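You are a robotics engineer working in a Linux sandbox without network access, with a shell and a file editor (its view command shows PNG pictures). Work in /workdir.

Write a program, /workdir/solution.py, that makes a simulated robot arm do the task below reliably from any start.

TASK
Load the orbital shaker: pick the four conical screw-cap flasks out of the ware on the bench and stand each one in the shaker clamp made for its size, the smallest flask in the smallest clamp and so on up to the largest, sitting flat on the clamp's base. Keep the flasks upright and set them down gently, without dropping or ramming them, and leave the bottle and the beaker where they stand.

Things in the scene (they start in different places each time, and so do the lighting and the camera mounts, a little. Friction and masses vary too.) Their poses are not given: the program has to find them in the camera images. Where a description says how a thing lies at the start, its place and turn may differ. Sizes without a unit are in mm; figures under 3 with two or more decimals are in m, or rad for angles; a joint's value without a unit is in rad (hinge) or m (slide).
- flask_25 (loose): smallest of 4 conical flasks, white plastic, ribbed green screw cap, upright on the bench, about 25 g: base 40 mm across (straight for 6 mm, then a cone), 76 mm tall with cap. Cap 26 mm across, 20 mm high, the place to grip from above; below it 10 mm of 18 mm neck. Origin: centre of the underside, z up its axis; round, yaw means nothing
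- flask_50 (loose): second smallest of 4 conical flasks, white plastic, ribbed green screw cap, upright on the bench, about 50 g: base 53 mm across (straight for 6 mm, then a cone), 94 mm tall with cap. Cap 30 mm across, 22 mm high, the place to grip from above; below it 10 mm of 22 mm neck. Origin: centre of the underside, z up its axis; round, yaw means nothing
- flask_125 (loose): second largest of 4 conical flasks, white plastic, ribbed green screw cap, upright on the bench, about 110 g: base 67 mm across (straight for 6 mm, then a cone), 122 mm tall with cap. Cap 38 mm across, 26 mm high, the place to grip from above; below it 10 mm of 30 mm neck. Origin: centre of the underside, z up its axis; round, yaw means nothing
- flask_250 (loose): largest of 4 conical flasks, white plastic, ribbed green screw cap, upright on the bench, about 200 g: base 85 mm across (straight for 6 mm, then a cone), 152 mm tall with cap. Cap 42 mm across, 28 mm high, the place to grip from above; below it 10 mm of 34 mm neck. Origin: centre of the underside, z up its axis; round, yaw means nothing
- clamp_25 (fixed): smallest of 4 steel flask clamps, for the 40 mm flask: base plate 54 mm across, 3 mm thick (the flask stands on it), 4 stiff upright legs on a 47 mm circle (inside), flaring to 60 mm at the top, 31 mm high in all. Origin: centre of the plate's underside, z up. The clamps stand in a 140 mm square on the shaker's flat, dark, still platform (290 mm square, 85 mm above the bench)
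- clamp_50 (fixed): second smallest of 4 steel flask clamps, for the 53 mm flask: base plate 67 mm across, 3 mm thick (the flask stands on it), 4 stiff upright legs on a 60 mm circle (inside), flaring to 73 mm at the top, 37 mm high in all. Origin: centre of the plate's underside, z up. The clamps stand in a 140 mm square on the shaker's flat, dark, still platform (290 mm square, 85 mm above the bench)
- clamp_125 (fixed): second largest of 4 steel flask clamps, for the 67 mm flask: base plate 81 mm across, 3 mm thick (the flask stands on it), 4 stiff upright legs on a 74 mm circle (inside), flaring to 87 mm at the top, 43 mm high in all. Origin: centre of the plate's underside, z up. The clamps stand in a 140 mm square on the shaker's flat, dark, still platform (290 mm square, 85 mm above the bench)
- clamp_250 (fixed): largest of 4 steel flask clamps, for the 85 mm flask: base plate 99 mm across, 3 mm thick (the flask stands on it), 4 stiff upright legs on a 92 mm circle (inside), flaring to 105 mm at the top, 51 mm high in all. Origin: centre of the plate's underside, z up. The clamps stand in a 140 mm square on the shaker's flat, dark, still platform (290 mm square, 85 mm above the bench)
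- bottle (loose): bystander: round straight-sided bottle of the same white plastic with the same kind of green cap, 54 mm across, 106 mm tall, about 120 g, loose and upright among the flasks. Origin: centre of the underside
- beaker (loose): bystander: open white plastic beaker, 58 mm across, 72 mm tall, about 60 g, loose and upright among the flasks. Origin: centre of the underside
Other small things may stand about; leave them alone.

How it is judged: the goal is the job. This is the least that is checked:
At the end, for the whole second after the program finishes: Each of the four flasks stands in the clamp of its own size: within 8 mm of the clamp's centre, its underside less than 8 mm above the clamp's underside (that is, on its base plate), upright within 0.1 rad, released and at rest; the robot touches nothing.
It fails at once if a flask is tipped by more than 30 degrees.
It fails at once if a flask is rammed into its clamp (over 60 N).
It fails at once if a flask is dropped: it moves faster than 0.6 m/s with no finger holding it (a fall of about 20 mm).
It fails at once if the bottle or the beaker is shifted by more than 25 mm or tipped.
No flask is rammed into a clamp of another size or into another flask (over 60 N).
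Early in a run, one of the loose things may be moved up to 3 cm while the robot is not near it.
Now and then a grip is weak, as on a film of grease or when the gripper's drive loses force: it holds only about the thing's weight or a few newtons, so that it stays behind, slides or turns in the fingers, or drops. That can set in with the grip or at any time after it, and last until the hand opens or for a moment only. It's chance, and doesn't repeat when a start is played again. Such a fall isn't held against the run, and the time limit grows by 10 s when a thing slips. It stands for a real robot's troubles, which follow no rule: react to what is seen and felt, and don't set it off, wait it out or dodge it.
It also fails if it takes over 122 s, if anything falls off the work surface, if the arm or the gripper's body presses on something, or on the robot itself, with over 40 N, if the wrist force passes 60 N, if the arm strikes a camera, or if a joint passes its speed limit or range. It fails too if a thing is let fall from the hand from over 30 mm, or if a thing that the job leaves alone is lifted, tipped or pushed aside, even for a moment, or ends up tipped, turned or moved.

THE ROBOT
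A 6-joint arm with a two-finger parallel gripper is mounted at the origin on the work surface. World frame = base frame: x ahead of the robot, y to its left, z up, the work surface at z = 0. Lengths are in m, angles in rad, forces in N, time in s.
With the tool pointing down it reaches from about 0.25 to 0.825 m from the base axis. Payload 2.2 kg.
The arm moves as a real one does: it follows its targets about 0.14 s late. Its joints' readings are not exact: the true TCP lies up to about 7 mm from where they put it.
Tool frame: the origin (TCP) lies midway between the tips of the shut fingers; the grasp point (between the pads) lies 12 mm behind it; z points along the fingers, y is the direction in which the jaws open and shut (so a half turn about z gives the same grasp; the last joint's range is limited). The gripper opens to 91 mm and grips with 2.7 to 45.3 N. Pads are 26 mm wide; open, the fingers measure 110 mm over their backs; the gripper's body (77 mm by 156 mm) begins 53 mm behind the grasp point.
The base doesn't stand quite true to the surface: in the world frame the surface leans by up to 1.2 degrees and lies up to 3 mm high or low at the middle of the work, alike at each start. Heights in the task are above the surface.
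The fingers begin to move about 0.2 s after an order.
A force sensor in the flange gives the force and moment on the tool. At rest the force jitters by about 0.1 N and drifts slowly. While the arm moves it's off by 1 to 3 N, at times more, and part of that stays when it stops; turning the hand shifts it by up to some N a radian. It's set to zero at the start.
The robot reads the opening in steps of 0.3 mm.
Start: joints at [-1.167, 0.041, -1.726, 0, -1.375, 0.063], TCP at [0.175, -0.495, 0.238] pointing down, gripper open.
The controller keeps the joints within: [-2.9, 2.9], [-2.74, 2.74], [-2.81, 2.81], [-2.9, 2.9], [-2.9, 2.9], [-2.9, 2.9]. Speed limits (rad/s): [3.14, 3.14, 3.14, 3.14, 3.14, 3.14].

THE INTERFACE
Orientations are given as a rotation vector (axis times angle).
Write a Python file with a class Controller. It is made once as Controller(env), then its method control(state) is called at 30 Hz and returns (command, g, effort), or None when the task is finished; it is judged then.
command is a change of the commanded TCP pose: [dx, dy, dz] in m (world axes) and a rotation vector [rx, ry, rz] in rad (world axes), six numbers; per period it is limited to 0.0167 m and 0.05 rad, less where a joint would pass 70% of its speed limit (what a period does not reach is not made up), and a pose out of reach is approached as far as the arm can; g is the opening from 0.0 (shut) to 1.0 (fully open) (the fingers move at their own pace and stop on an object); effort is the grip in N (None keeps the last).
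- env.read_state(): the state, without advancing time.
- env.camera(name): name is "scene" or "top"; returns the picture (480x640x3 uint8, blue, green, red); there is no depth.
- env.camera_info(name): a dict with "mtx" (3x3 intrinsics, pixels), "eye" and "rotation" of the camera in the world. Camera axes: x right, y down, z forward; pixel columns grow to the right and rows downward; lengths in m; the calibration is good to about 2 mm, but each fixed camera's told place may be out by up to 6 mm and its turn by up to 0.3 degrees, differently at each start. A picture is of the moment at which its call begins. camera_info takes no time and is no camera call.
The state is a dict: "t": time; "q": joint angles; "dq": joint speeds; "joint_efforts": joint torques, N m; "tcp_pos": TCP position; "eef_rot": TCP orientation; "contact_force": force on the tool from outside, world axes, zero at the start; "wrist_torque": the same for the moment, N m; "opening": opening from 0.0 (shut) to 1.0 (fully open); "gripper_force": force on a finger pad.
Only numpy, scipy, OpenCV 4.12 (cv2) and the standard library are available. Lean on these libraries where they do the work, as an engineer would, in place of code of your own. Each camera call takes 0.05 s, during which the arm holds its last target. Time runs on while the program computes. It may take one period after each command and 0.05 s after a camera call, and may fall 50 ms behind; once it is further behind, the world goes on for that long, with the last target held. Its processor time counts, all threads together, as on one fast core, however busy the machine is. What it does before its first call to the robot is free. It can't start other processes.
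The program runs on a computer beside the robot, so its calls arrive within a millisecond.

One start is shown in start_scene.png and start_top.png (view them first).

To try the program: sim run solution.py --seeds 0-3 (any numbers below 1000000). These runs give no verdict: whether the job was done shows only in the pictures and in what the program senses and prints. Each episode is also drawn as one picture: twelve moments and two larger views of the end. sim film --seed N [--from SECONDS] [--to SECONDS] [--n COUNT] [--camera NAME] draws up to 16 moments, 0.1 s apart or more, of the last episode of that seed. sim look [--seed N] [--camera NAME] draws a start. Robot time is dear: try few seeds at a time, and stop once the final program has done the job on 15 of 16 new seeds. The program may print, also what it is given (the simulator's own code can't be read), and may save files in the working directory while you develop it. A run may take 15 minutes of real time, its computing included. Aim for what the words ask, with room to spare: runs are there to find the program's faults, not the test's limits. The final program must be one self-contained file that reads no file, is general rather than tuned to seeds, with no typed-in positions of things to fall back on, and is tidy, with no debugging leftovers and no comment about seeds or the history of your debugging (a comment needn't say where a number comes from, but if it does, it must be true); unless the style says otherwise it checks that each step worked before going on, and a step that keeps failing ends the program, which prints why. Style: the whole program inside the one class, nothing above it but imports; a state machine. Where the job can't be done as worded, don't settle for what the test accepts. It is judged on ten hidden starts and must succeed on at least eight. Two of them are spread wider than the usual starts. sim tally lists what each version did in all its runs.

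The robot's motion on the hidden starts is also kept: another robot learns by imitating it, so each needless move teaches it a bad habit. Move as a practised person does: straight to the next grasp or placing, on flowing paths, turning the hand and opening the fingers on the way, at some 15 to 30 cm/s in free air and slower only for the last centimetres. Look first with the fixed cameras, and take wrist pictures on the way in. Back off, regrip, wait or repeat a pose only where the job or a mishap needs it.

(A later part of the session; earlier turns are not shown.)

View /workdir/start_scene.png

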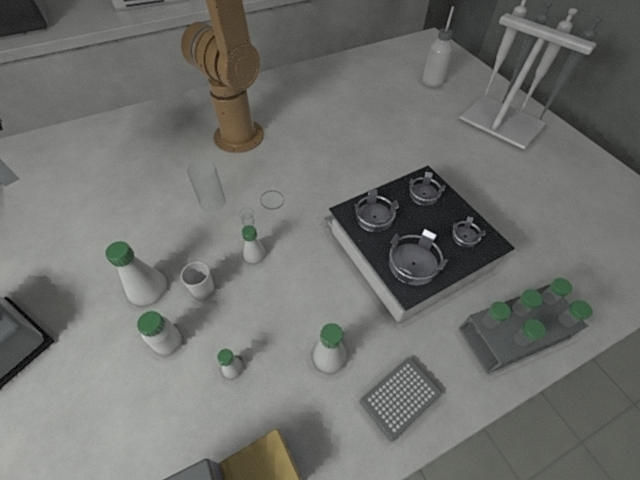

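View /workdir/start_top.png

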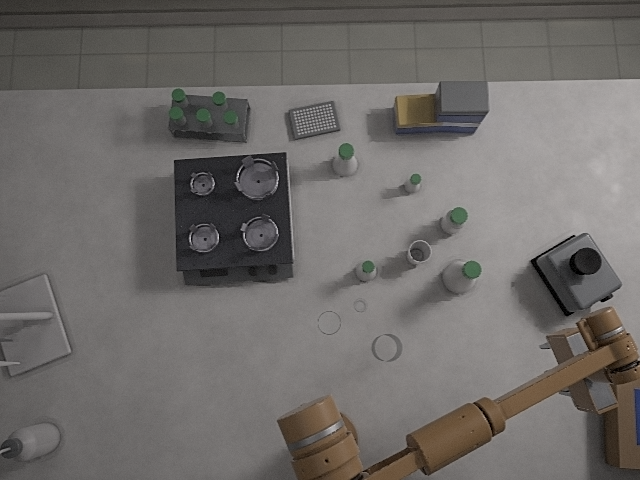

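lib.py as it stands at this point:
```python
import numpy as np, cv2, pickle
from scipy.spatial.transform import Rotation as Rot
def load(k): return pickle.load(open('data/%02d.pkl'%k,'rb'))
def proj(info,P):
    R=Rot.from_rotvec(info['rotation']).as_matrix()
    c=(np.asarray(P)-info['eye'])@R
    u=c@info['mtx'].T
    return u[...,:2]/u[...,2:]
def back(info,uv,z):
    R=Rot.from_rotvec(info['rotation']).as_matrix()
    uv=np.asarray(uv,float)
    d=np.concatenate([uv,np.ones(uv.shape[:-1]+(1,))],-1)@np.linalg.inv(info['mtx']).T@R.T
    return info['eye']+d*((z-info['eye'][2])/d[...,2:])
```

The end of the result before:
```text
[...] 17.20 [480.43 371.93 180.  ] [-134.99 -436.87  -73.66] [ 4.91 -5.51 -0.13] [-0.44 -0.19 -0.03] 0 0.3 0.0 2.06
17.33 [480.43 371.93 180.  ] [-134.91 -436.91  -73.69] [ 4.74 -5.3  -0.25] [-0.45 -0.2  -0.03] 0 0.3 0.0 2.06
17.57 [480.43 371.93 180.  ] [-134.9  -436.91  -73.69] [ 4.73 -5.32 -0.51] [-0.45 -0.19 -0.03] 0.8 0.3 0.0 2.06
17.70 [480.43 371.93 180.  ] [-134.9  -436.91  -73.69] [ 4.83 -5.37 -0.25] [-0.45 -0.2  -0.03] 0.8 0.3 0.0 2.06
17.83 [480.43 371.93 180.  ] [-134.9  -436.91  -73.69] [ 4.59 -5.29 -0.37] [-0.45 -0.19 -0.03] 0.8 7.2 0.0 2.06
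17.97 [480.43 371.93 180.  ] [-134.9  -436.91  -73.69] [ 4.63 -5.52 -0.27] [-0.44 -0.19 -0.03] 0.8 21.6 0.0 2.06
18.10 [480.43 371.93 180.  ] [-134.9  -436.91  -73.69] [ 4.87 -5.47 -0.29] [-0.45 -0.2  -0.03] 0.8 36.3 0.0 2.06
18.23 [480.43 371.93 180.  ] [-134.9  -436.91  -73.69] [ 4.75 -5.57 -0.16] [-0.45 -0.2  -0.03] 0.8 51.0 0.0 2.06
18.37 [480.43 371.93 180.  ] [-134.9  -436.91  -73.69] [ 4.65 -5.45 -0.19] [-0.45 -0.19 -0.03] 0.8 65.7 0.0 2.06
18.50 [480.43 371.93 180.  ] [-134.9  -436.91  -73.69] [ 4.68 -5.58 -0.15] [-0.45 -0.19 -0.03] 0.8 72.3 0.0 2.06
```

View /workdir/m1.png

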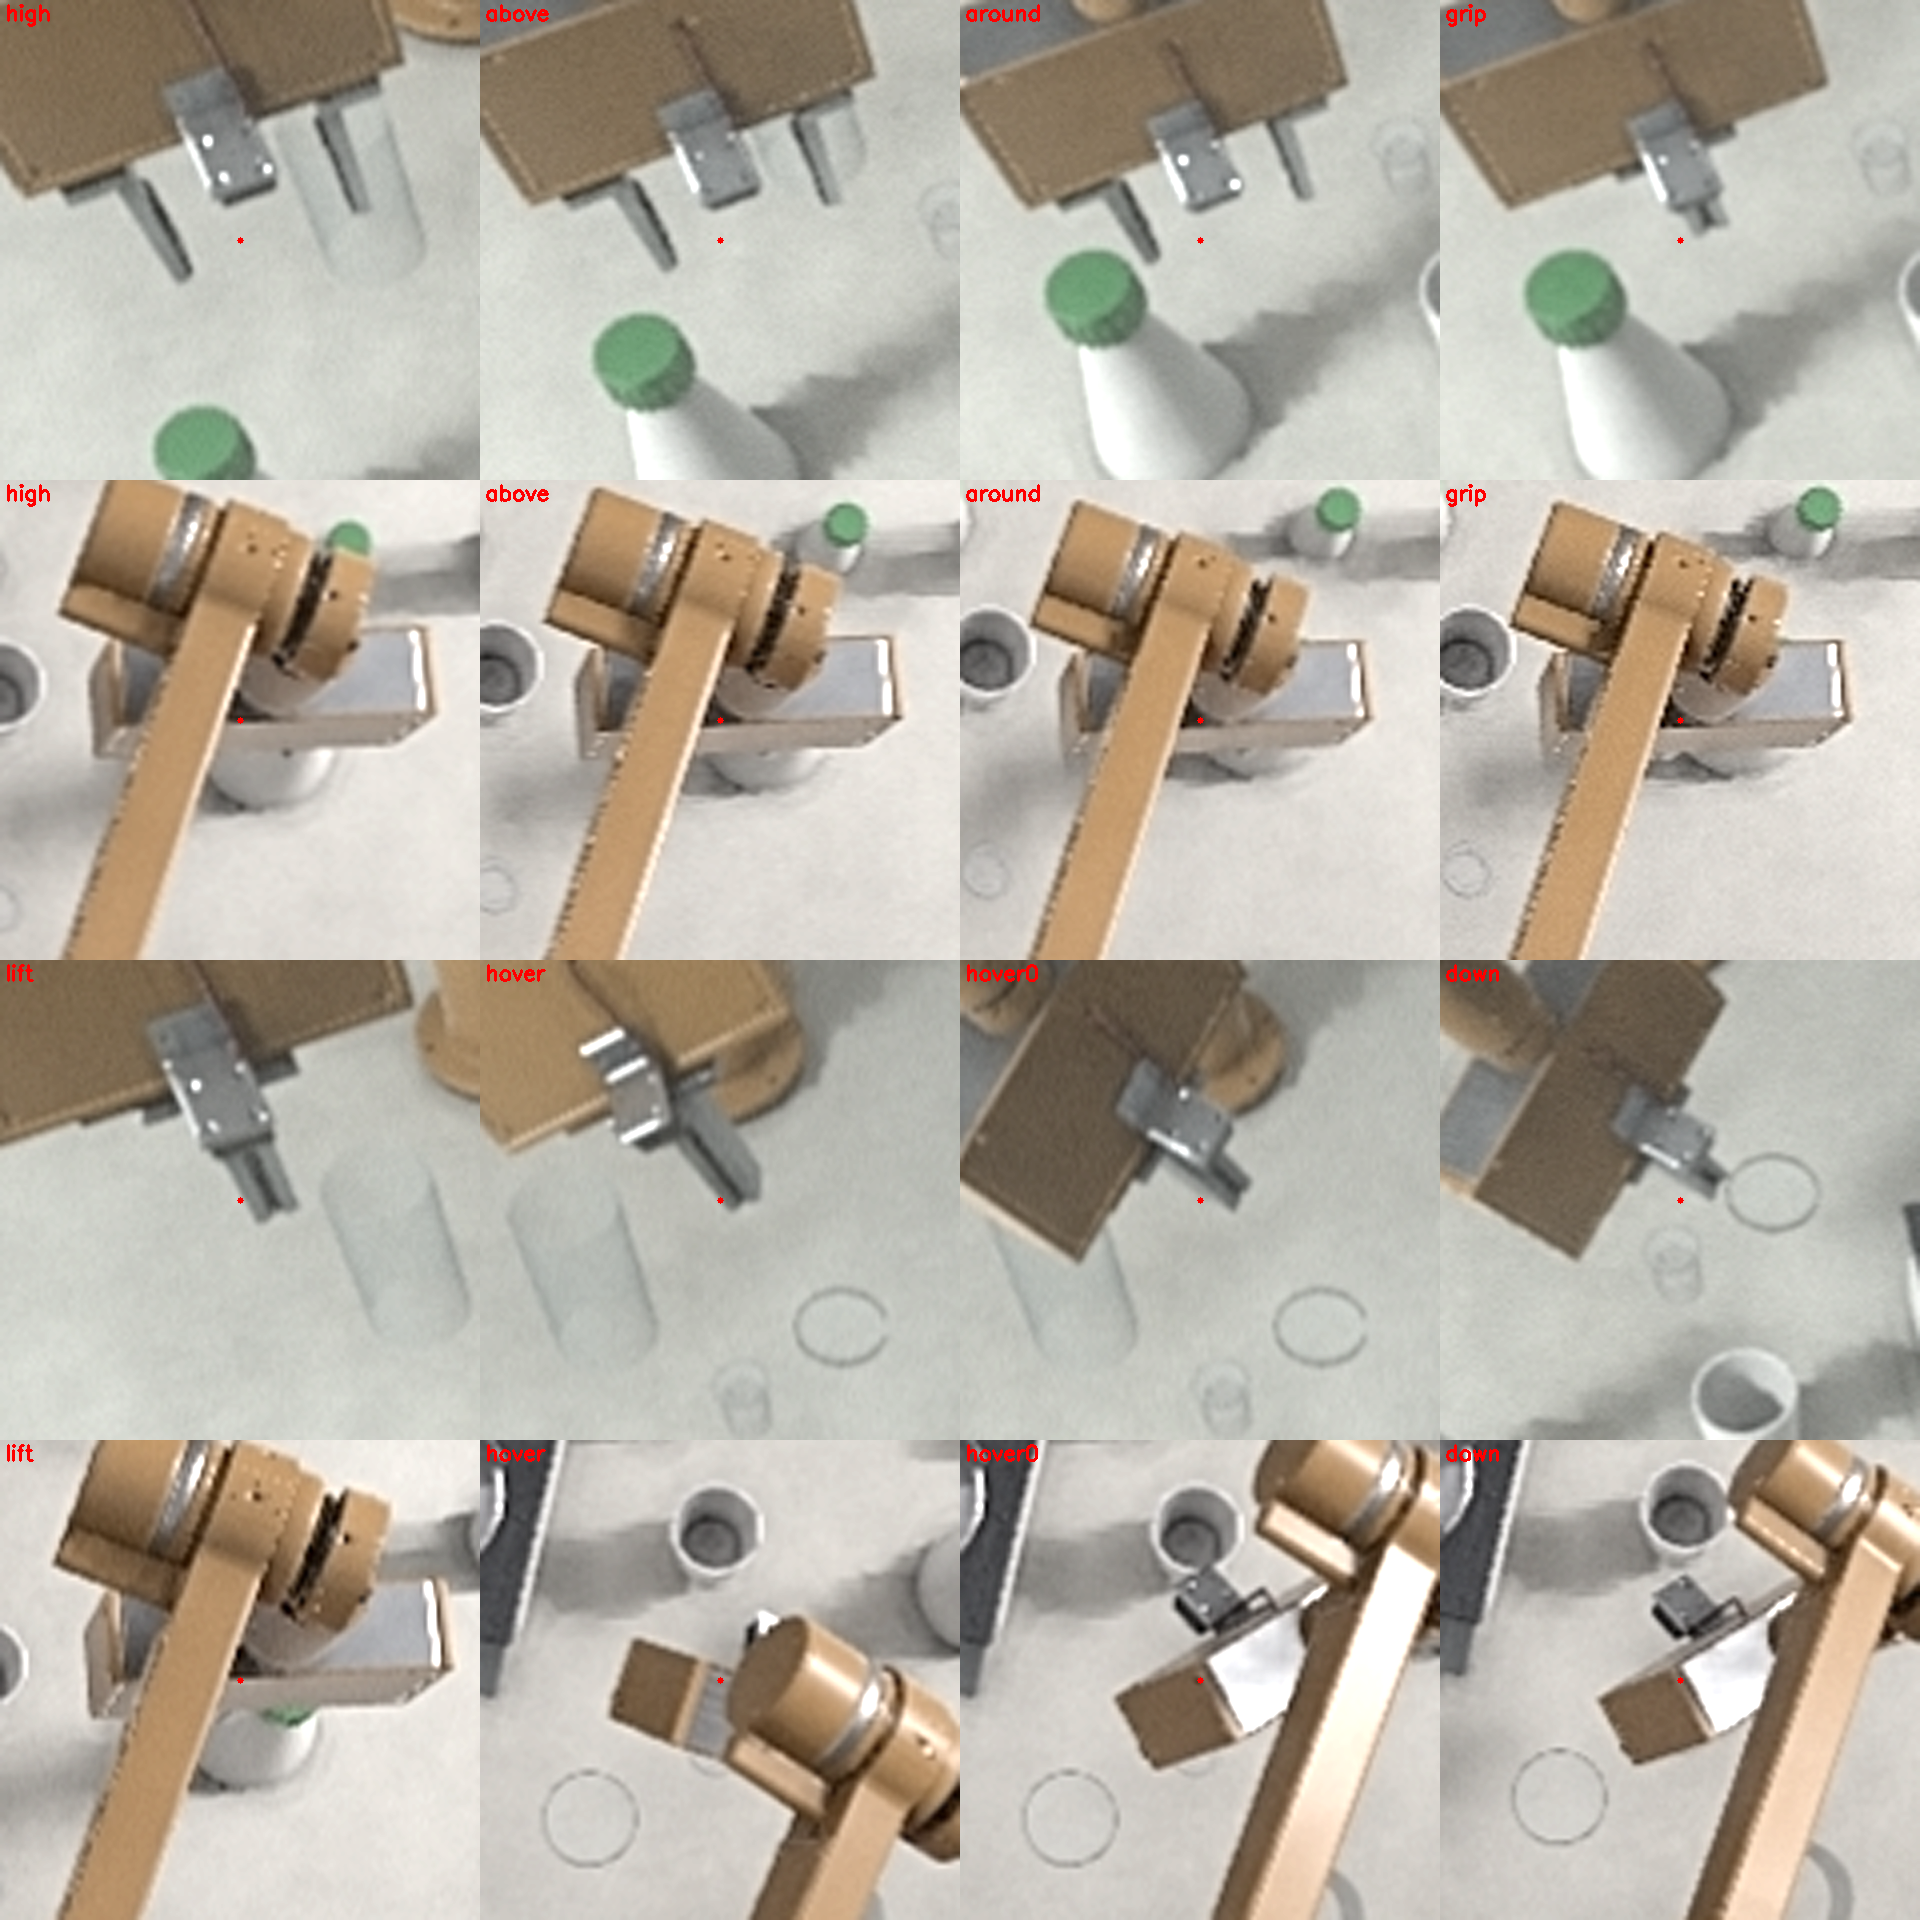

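```bash
cd /workdir; cat > part_head.py <<'E'
from itertools import permutations
from types import SimpleNamespace

import cv2
import numpy as np
from scipy import ndimage
from scipy.optimize import least_squares
from scipy.spatial.transform import Rotation


class Controller:
    """Loads four conical flasks into the clamps of an orbital shaker, largest first.

    States: survey -> (reach -> grip -> carry -> seat -> release) for each flask -> withdraw
    -> inspect. A mishap leads through withdraw and inspect back to reach.

    All geometry is in the bench frame: the world frame tilted and raised so that the work
    surface is z = 0. It is fitted, with both camera poses, to the first pictures. The offset
    between the arm's readings and the true hand is measured in pictures taken on the way.
    """

    # name, base radius, height, cap radius, cap height, clamp height
    FLASKS = (("flask_25", 0.0200, 0.076, 0.013, 0.020, 0.031),
              ("flask_50", 0.0265, 0.094, 0.015, 0.022, 0.037),
              ("flask_125", 0.0335, 0.122, 0.019, 0.026, 0.043),
              ("flask_250", 0.0425, 0.152, 0.021, 0.028, 0.051))
    BOTTLE = ("bottle", 0.027, 0.106, 0.0205, 0.020, 0.0)
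    BEAKER_RADIUS, BEAKER_HEIGHT = 0.029, 0.072
    PLATFORM_HALF, PLATFORM_Z, PLATFORM_THICKNESS = 0.145, 0.085, 0.004
    CLAMP_HALF_PITCH, PLATE_Z = 0.070, 0.088
    REACH = 0.825
    CAMERAS = ("top", "scene")
E
cat > part_vision.py <<'E'

    # ------------------------------------------------------------------ geometry

    @staticmethod
    def turn(angle):
        c, s = np.cos(angle), np.sin(angle)
        return np.array([[c, -s], [s, c]])

    @staticmethod
    def at_height(xy, z):
        xy = np.asarray(xy, float)
        return np.concatenate([xy, np.broadcast_to(z, xy.shape[:-1])[..., None]], -1)

    @staticmethod
    def project(cam, points):
        rays = (points - cam.eye) @ cam.rot @ cam.mtx.T
        return rays[..., :2] / rays[..., 2:]

    def unproject(self, cam, pixels, z):
        """Where the rays through the pixels cross the height z."""
        rays = self.at_height(pixels, 1.0) @ np.linalg.inv(cam.mtx).T @ cam.rot.T
        return cam.eye[:2] + rays[..., :2] * ((z - cam.eye[2]) / rays[..., 2])[..., None]

    def sample(self, image, cam, points):
        pixels = self.project(cam, points).astype(np.float32)
        return cv2.remap(image, pixels, None, cv2.INTER_CUBIC, borderMode=cv2.BORDER_REPLICATE)

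    def plan_view(self, image, cam, centre, z, cells, step):
        """The picture seen from straight above at height z, and the xy of each of its pixels."""
        ticks = np.arange(-cells, cells + 1) * step
        xy = np.dstack(np.meshgrid(ticks, ticks)) + centre
        return self.sample(image, cam, self.at_height(xy, z)), xy

    def clamp_centres(self, shaker):
        return np.array([shaker[:2] + self.turn(shaker[2] + k * np.pi / 2).sum(1)
                         * self.CLAMP_HALF_PITCH for k in range(4)])

    def cap_outline(self, cam, thing, xy, base_z):
        """Centroid and area, in pixels, of the cap of a thing that stands at xy."""
        angles = np.linspace(0, 2 * np.pi, 24, endpoint=False)
        ring = xy + thing.cap_radius * np.c_[np.cos(angles), np.sin(angles)]
        top = base_z + thing.height
        rims = np.r_[self.at_height(ring, top), self.at_height(ring, top - thing.cap_height)]
        m = cv2.moments(cv2.convexHull(self.project(cam, rims).astype(np.float32)))
        return np.array([m["m10"], m["m01"]]) / m["m00"], m["m00"]

    # ------------------------------------------------------------------ image features

    @staticmethod
    def grey(image):
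        return cv2.cvtColor(image, cv2.COLOR_BGR2GRAY).astype(np.float32)

    @staticmethod
    def greenness(image):
        blue, green, red = cv2.split(image.astype(np.float32))
        return cv2.GaussianBlur(green - np.maximum(blue, red), (0, 0), 0.7)

    def green_blobs(self, image):
        """Rows of (column, row, area) for the green patches in a picture."""
        green = self.greenness(image)
        floor = np.median(green[::8, ::8])
        count, labels, stats, _ = cv2.connectedComponentsWithStats(
            (green > max(floor, 0) + 10).astype(np.uint8))
        blobs = []
        for label in range(1, count):
            x, y, w, h, area = stats[label]
            if not 25 <= area <= 2500:
                continue
            x0, y0 = max(x - 2, 0), max(y - 2, 0)
            box = np.s_[y0:y + h + 2, x0:x + w + 2]
            mask = labels[box] == label
            level = green[box] / np.percentile(green[box][mask], 75)
            m = cv2.moments(np.clip((level - 0.2) / 0.4, 0, 1) * ndimage.binary_dilation(mask))
            blobs.append((x0 + m["m10"] / m["m00"], y0 + m["m01"] / m["m00"], m["m00"]))
        return np.reshape(blobs, (-1, 3))

    def find_platform(self, grey, cam):
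        """Rough (x, y, angle) of the dark square, by matching its border and middle cross."""
        step, half = 0.005, 36
        view, xy = self.plan_view(grey, cam, (0.45, 0.0), self.PLATFORM_Z, 140, step)
        view = np.log(np.maximum(view, 0) + 5)
        ticks = np.arange(-half, half + 1) * step
        grid = np.dstack(np.meshgrid(ticks, ticks))
        found = []
        for angle in np.radians(np.arange(-45, 45, 3)):
            local = np.abs(grid @ self.turn(angle))
            out = local.max(2) - self.PLATFORM_HALF
            dark = (out < 0) & ((out > -0.02) | (local.min(2) < 0.018))
            light = (out > 0) & (out < 0.02)
            kernel = (light / light.sum() - dark / dark.sum()).astype(np.float32)
            _, score, _, (i, j) = cv2.minMaxLoc(cv2.matchTemplate(view, kernel, cv2.TM_CCORR))
            found.append((score, *xy[j + half, i + half], angle))
        return np.array(max(found)[1:])

    def find_screws(self, grey, cam, shaker):
        """The shaker's pose and the pixels of the dark screws in the middles of its clamps."""
        step, cells, slack = 0.001, 150, 25
        view, xy = self.plan_view(grey, cam, shaker[:2], self.PLATE_Z, cells, step)
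        view = cv2.GaussianBlur(np.log(np.maximum(view, 0) + 10), (0, 0), 2.0)
        xx, yy, cross = (cv2.Sobel(view, -1, *order) for order in ((2, 0), (0, 2), (1, 1)))
        spots = np.maximum((xx + yy) / 2 - np.hypot((xx - yy) / 2, cross), 0)
        votes, found = np.sqrt(spots), []
        for angle in shaker[2] + np.radians(np.arange(-5, 5.1, 0.5)):
            places = self.clamp_centres(np.array([0, 0, angle])) / step + cells
            total = sum(cv2.getRectSubPix(votes, (2 * slack + 1,) * 2, tuple(p)) for p in places)
            _, score, _, shift = cv2.minMaxLoc(total)
            found.append((score, *(shaker[:2] + (np.array(shift) - slack) * step), angle))
        shaker = np.array(max(found)[1:])
        screws = self.clamp_centres(shaker)
        for screw in screws:
            patch = cv2.getRectSubPix(spots, (9, 9), tuple((screw - xy[0, 0]) / step))
            screw += (np.array(ndimage.center_of_mass(patch ** 2 + 1e-9))[::-1] - 4) * step
        return shaker, self.project(cam, self.at_height(screws, self.PLATE_Z))

    def clamp_sizes(self, grey, cam, shaker):
        """How much bright steel surrounds each clamp's centre."""
        views = [self.plan_view(grey, cam, centre, self.PLATE_Z + 0.008, 30, 0.002)[0]
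                 for centre in self.clamp_centres(shaker)]
        radius = np.hypot(*np.mgrid[-30:31, -30:31]) * 0.002
        dark = np.median([view[(radius > 0.055) & (radius < 0.06)] for view in views])
        steel = np.median([view[radius < 0.018] for view in views])
        return [np.clip((view[radius < 0.058] - dark) / (steel - dark) * 3 - 0.5, 0, 1).sum()
                for view in views]

    def platform_edges(self, grey, cam, shaker, slack):
        """Pixels along the platform's four edges, and the height at which each edge shows."""
        along, across = np.linspace(-0.13, 0.13, 27), np.arange(-slack, slack, 0.0005)
        strip = np.dstack(np.meshgrid(self.PLATFORM_HALF + across, along))
        pixels, heights = [], []
        for k in range(4):
            axes = self.turn(shaker[2] + k * np.pi / 2)
            faces_camera = (cam.eye[:2] - shaker[:2]) @ axes[:, 0] > self.PLATFORM_HALF
            heights.append(self.PLATFORM_Z - faces_camera * self.PLATFORM_THICKNESS)
            points = self.at_height(shaker[:2] + strip @ axes.T, heights[-1])
            slope = ndimage.gaussian_filter1d(self.sample(grey, cam, points), 3, axis=1, order=1)
            pixels.append(self.project(cam, points[np.arange(len(along)), slope.argmax(1)]))
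        return np.array(pixels), np.array(heights)[:, None]

    def edge_errors(self, cam, shaker, edges):
        points = self.unproject(cam, *edges) - shaker[:2]
        angles = shaker[2] + np.arange(4) * np.pi / 2
        normals = np.c_[np.cos(angles), np.sin(angles)]
        return np.einsum("kni,ki->kn", points, normals).ravel() - self.PLATFORM_HALF

    def find_beaker(self, images):
        """The place where both cameras see a light rim round a darker mouth, or None."""
        step, half = 0.002, 16
        centre = np.mean([thing.home for thing in self.capped], 0)
        offsets = np.mgrid[-half:half + 1, -half:half + 1][::-1] * step
        radius = np.hypot(*offsets)
        ring = np.abs(radius - (self.BEAKER_RADIUS - 0.0035)) < 0.0015
        kernels = (offsets * ring / np.maximum(radius, step) / ring.sum()).astype(np.float32)
        scores = []
        for name, image in images.items():
            view, xy = self.plan_view(self.grey(image), self.cams[name], centre,
                                      self.BEAKER_HEIGHT, 170, step)
            slopes = cv2.Sobel(view, -1, 1, 0), cv2.Sobel(view, -1, 0, 1)
            scale = np.hypot(*slopes) + 25
            scores.append(sum(cv2.filter2D(s / scale, -1, k) for s, k in zip(slopes, kernels)))
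        score = np.minimum(*(cv2.dilate(s, np.ones((2, 2))) for s in scores))
        score[np.linalg.norm(xy - self.shaker[:2], axis=2) < 0.16] = 0
        _, best, _, (i, j) = cv2.minMaxLoc(score)
        self.dbg = best, np.sort(score[np.linalg.norm(xy - xy[j, i], axis=2) > 0.02])[-1]
        return xy[j, i] if best > 0.25 else None

    # ------------------------------------------------------------------ survey

    def corrected_cameras(self, params):
        """Camera poses in the bench frame for 3 surface and 2 x 6 mounting corrections."""
        tilt = Rotation.from_rotvec([params[0], params[1], 0]).as_matrix()
        origin = np.array([0.5, 0, params[2]]) - tilt @ [0.5, 0, 0]
        cams = {}
        for name, fix in zip(self.CAMERAS, params[3:15].reshape(2, 6)):
            told = self.told[name]
            rot = cv2.Rodrigues(fix[3:])[0] @ told.rot
            cams[name] = SimpleNamespace(mtx=told.mtx, rot=tilt.T @ rot,
                                         eye=(told.eye + fix[:3] - origin) @ tilt)
        return cams, tilt, origin

    def calibrate(self, screws, edges, caps):
        """Fit surface, cameras, shaker and capped things to all that both cameras saw."""
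        spread = np.r_[0.012, 0.012, 0.003, np.tile([0.003] * 3 + [0.002] * 3, 2)]
        lifts = np.array([thing.height - thing.cap_height / 2 for thing, _ in caps])

        def errors(params):
            cams = self.corrected_cameras(params)[0]
            shaker, places = params[15:18], params[18:].reshape(-1, 2)
            plates = self.at_height(self.clamp_centres(shaker), self.PLATE_Z)
            rim = self.edge_errors(cams["scene"], shaker, edges) / 0.001
            seen = [(self.project(cams["top"], plates) - screws).ravel() / 0.3,
                    0.5 * rim / (1 + rim ** 2) ** 0.4]
            for (_, pixels), point in zip(caps, self.at_height(places, lifts)):
                seen += [(self.project(cams[name], point) - pixel) / 0.5
                         for name, pixel in pixels.items()]
            return np.concatenate([params[:15] / spread, *seen])

        start = np.r_[self.corrections, self.shaker, np.ravel([thing.xy for thing, _ in caps])]
        fit = least_squares(errors, start, x_scale=0.003, ftol=1e-3, max_nfev=12)
        self.corrections, self.shaker = fit.x[:15], fit.x[15:18]
        self.cams, self.tilt, self.origin = self.corrected_cameras(fit.x)
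        for (thing, _), xy in zip(caps, fit.x[18:].reshape(-1, 2)):
            thing.xy = thing.home = xy
        self.fit = fit

    def identify_caps(self, blobs):
        """Pair each capped thing with a patch in each picture, by cap height and size."""
        top, scene = self.cams["top"], self.cams["scene"]
        options = []
        for thing in self.capped:
            options.append([])
            lift = thing.height - thing.cap_height / 2
            places = {name: self.unproject(self.cams[name], blobs[name][:, :2], lift)
                      for name in self.CAMERAS}
            for blob, xy in zip(blobs["top"], places["top"]):
                gaps = np.linalg.norm(places["scene"] - xy, axis=1)
                other = blobs["scene"][gaps.argmin()]
                misfits = [np.log(b[2] / self.cap_outline(cam, thing, xy, 0)[1])
                           for cam, b in ((top, blob), (scene, other))]
                pixels = {"top": blob[:2]}
                if gaps.min() < 0.02 and abs(misfits[1]) < 0.35:
                    pixels["scene"] = other[:2]
                cost = (misfits[0] / 0.1) ** 2 + min((gaps.min() / 0.005) ** 2, 16)
                cost += 100 * (np.linalg.norm(xy) > self.REACH)
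                options[-1].append((cost, xy, pixels))
        costs = np.array([[option[0] for option in row] for row in options])
        rows, columns = linear_sum_assignment(costs)
        self.costs = costs
        caps = []
        for row, column in zip(rows, columns):
            cost, self.capped[row].xy, pixels = options[row][column]
            if cost < 50:
                caps.append((self.capped[row], pixels))
        return caps

    def map_bench(self, images):
        """Locate the clamps and the ware. Returns what went wrong, or None."""
        greys = {name: self.grey(image) for name, image in images.items()}
        blobs = {name: self.green_blobs(image) for name, image in images.items()}
        if min(len(found) for found in blobs.values()) == 0:
            return "no green caps in view"
        self.corrections = np.zeros(15)
        self.cams = self.told
        top, scene = self.cams["top"], self.cams["scene"]
        self.shaker, screws = self.find_screws(greys["top"], top,
                                               self.find_platform(greys["top"], top))
        edges = self.platform_edges(greys["scene"], scene, self.shaker, 0.025)
        seen_as = least_squares(lambda pose: self.edge_errors(scene, pose, edges), self.shaker,
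                                loss="cauchy", f_scale=0.003, x_scale=0.01, ftol=1e-3).x
        edges = self.platform_edges(greys["scene"], scene, seen_as, 0.008)
        self.calibrate(screws, edges, [])
        for _ in range(2):
            caps = self.identify_caps(blobs)
            if len(caps) < len(self.capped):
                return "the four flasks and the bottle can't be told apart"
            self.calibrate(screws, edges, caps)
        if np.median(np.abs(self.edge_errors(self.cams["scene"], self.shaker, edges))) > 0.003:
            return "the cameras disagree about the shaker"
        order = np.argsort(self.clamp_sizes(greys["top"], self.cams["top"], self.shaker))
        for flask, centre in zip(self.flasks, self.clamp_centres(self.shaker)[order]):
            flask.clamp = centre
        self.beaker = self.find_beaker(images)
        return None
E
sed -i 's/from itertools import permutations//; s/import least_squares/import least_squares, linear_sum_assignment/' part_head.py; sed -i '1d' part_head.py
cat > tv.py <<'E'
from lib import *
import time,sys
init='''
    def __init__(self,d):
        fields=("name","radius","height","cap_radius","cap_height","clamp_height")
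        self.capped=[SimpleNamespace(**dict(zip(fields,r))) for r in self.FLASKS+(self.BOTTLE,)]
        self.flasks=self.capped[:4]
        self.told={n:SimpleNamespace(mtx=d[n+'_info']['mtx'],eye=d[n+'_info']['eye'],rot=Rotation.from_rotvec(d[n+'_info']['rotation']).as_matrix()) for n in self.CAMERAS}
'''
exec(open('part_head.py').read()+init+open('part_vision.py').read())
np.set_printoptions(precision=1,suppress=True,linewidth=200)
if __name__=='__main__':
  T=[]
  for k in range(10):
    d=load(k);c=Controller(d);im={n:d[n][0] for n in c.CAMERAS};t=time.process_time();r=c.map_bench(im)
    print(k,r,'%.2fs'%(time.process_time()-t),'cost %.1f'%c.fit.cost,'plane',c.corrections[:3]*[57.3,57.3,1e3],'cam',c.corrections[3:]*1e3,'beaker',np.array(c.dbg)*100,np.sort(c.clamp_sizes(c.grey(im['top']),c.cams['top'],c.shaker)))
    print('    best',c.costs.min(1),'2nd',np.sort(c.costs,1)[:,1],'res',c.fit.fun[-20:]*.5)
    print('    edge',np.median(c.fit.fun[23:23+108].reshape(4,27),1)*2)
    row=[]
    for f in c.flasks:
        v,_=c.plan_view(im['scene'],c.cams['scene'],f.clamp,.088,90,.0005);v=cv2.convertScaleAbs(v,alpha=2.2)
        for a,b in(((90,0),(90,70)),((0,90),(70,90))):cv2.line(v,a,b,(0,0,255))
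        row.append(v)
    v,_=c.plan_view(im['top'],c.cams['top'],c.beaker,.072,90,.0005);row.append(v)
    T.append(np.vstack(row))
  cv2.imwrite('m1.png',np.hstack(T))
E
python tv.py
```

View /workdir/m1.png

```text
0 None 0.14s cost 14.1 plane [-0.5 -0.8 -2.7] cam [ 1.5 -3.2  1.4 -2.4 -1.2 -0.8 -1.5  3.3  1.3  1.6  1.1 -0. ] beaker [70.9 32.7] [ 602.4  940.3 1503.1 2132.1]
    best [1.2 0.1 0.1 0.2 1. ] 2nd [21.2 11.5  8.3 16.3  3.7] res [ 0.2 -0.2  0.1 -0.2  0.3 -0.   0.2 -0.1 -0.1 -0.  -0.1  0.  -0.   0.4  0.1  0.4 -0.   0.1  0.   0.1]
    edge [-0.4  0.4 -0.7  0.6]
1 None 0.14s cost 7.8 plane [-1.  -0.6  0.8] cam [-2.8 -0.6  1.8 -0.4  1.4 -0.4  2.8  0.6 -2.7  0.4 -0.9 -0. ] beaker [58.6 33.5] [ 613.3 1006.7 1464.7 2072. ]
    best [0.1 0.1 1.8 0.5 0.1] 2nd [16.7 16.9  3.  19.9  8.3] res [ 0.1 -0.3 -0.  -0.2  0.   0.3  0.1  0.2  0.2  0.1  0.2  0.1  0.1  0.1  0.1  0.1  0.   0.1  0.1  0.1]
    edge [-0.1 -0.  -0.4 -0.1]
2 None 0.13s cost 13.5 plane [-1.  -0.3  0.4] cam [-0.8 -1.1  2.7 -0.9 -0.2  0.3  0.8  1.1 -3.   0.8 -0.3 -0.7] beaker [73.3 37. ] [ 638.  1004.2 1414.3 1923. ]
    best [2.1 1.5 1.5 2.1 0.7] 2nd [11.8 25.6  4.5 22.5 11.1] res [ 0.3 -0.4  0.1 -0.3  0.2  0.1  0.1  0.  -0.3  0.6 -0.   0.6 -0.1  0.6  0.2  0.5  0.2 -0.2  0.1 -0.1]
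    edge [ 0.5 -0.3  0.1 -0.4]
3 None 0.14s cost 12.5 plane [-0.6 -0.9 -1.9] cam [-0.7 -0.7  1.  -0.8  0.2  0.7  0.7  0.8  0.9  0.8  0.5 -1. ] beaker [69.8 36.1] [ 706.8 1023.7 1537.7 2184.1]
    best [0.2 0.6 0.6 0.4 0.1] 2nd [14.7 16.7  6.  20.1  6.8] res [-0.5 -0.1 -0.4  0.1  0.2  0.   0.1  0.   0.2  0.1  0.1  0.  -0.2  0.2 -0.1  0.2  0.2 -0.2  0.1 -0.2]
    edge [-0.3 -0.1 -0.4  1.3]
4 None 0.13s cost 13.1 plane [-0.7 -0.7  0.1] cam [-2.6  1.5 -4.1  1.2  2.3  0.2  2.6 -1.5  4.1  0.1  0.2  0. ] beaker [78.4 30.5] [ 642.7  968.  1418.6 2016.5]
    best [0.1 1.5 2.2 2.  0.3] 2nd [10.1 17.5  3.8 20.8 10.8] res [-0.   0.2  0.   0.2 -0.1 -0.2 -0.1 -0.2 -0.2 -0.1 -0.2 -0.1 -0.1  0.7  0.1  0.5 -0.   0.  -0.   0. ]
    edge [ 0.9 -0.2  0.3 -0.1]
5 None 0.14s cost 8.8 plane [-0.8 -0.6 -2.6] cam [-1.4  1.8 -0.8  1.1  0.9 -0.   1.4 -1.7  3.4  0.2  0.7  0.4] beaker [77.9 27. ] [ 651.1  935.6 1323.8 1849.5]
    best [0.2 0.  0.2 0.2 0.8] 2nd [18.2 14.5  9.6 16.2  8. ] res [ 0.1 -0.2 -0.  -0.1 -0.1  0.1 -0.1  0.1 -0.   0.3  0.1  0.3 -0.1  0.1 -0.   0.1 -0.   0.  -0.   0. ]
    edge [-0.3  0.1 -0.7  0. ]
6 None 0.14s cost 6.7 plane [-0.7 -0.9 -1.4] cam [ 0.3  0.7  1.4  0.5 -0.4  0.2 -0.3 -0.6  0.1  0.1  0.6  0. ] beaker [69.3 32.4] [ 660.6  969.3 1534.7 2109.2]
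    best [0.3 0.4 1.9 0.5 0.1] 2nd [10.5 18.9  6.3 19.5  8.3] res [-0.1 -0.  -0.1  0.   0.1  0.   0.1 -0.   0.1  0.2  0.1  0.1  0.1  0.2  0.2  0.1  0.1 -0.2 -0.  -0.2]
    edge [-0.2 -0.  -0.5 -0.2]
7 None 0.14s cost 12.8 plane [-1.2 -0.6  2.4] cam [-1.   0.8 -1.1  1.   0.9 -1.7  1.  -0.9 -1.2 -0.2 -0.3  1.8] beaker [81.4 37.2] [ 606.7  976.4 1403.2 1858.1]
    best [0.3 0.1 0.1 0.8 0.1] 2nd [15.7 12.5  3.  18.9  8.2] res [-0.   0.1 -0.   0.1  0.  -0.3 -0.1 -0.2  0.   0.3  0.2  0.2 -0.1  0.4  0.1  0.3  0.   0.4  0.2  0.2]
    edge [ 1.   0.2  0.  -0. ]
8 None 0.15s cost 11.7 plane [-0.9 -0.8 -1.8] cam [ 1.1  1.  -1.5  0.7 -0.6  0.  -1.1 -1.   3.3  0.3  1.4  0.4] beaker [67.1 29.9] [ 655.1 1003.9 1444.1 2099.9]
    best [0.  0.3 0.6 0.5 0.1] 2nd [13.4 15.2  8.2 18.1  8. ] res [-0.   0.  -0.   0.  -0.  -0.  -0.  -0.  -0.3  0.5 -0.   0.4 -0.1  0.4  0.   0.4  0.1 -0.2  0.  -0.2]
    edge [ 0.   0.1 -0.9  0.2]
9 None 0.15s cost 12.0 plane [-0.7 -1.  -0.5] cam [-3.7  0.2 -0.4  0.5  2.2 -0.   3.7 -0.2  0.9  0.1 -0.2 -0.2] beaker [81.4 35.4] [ 760.4  962.2 1491.  2026.8]
    best [0.1 0.1 0.7 0.8 0. ] 2nd [13.2 17.   6.9 18.7  7.3] res [ 0.1  0.1  0.1  0.1 -0.  -0.  -0.  -0.  -0.1  0.1 -0.   0.1 -0.1  0.5  0.1  0.4  0.1 -0.1  0.1 -0.1]
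    edge [-0.3  0.1 -0.5  1. ]
```

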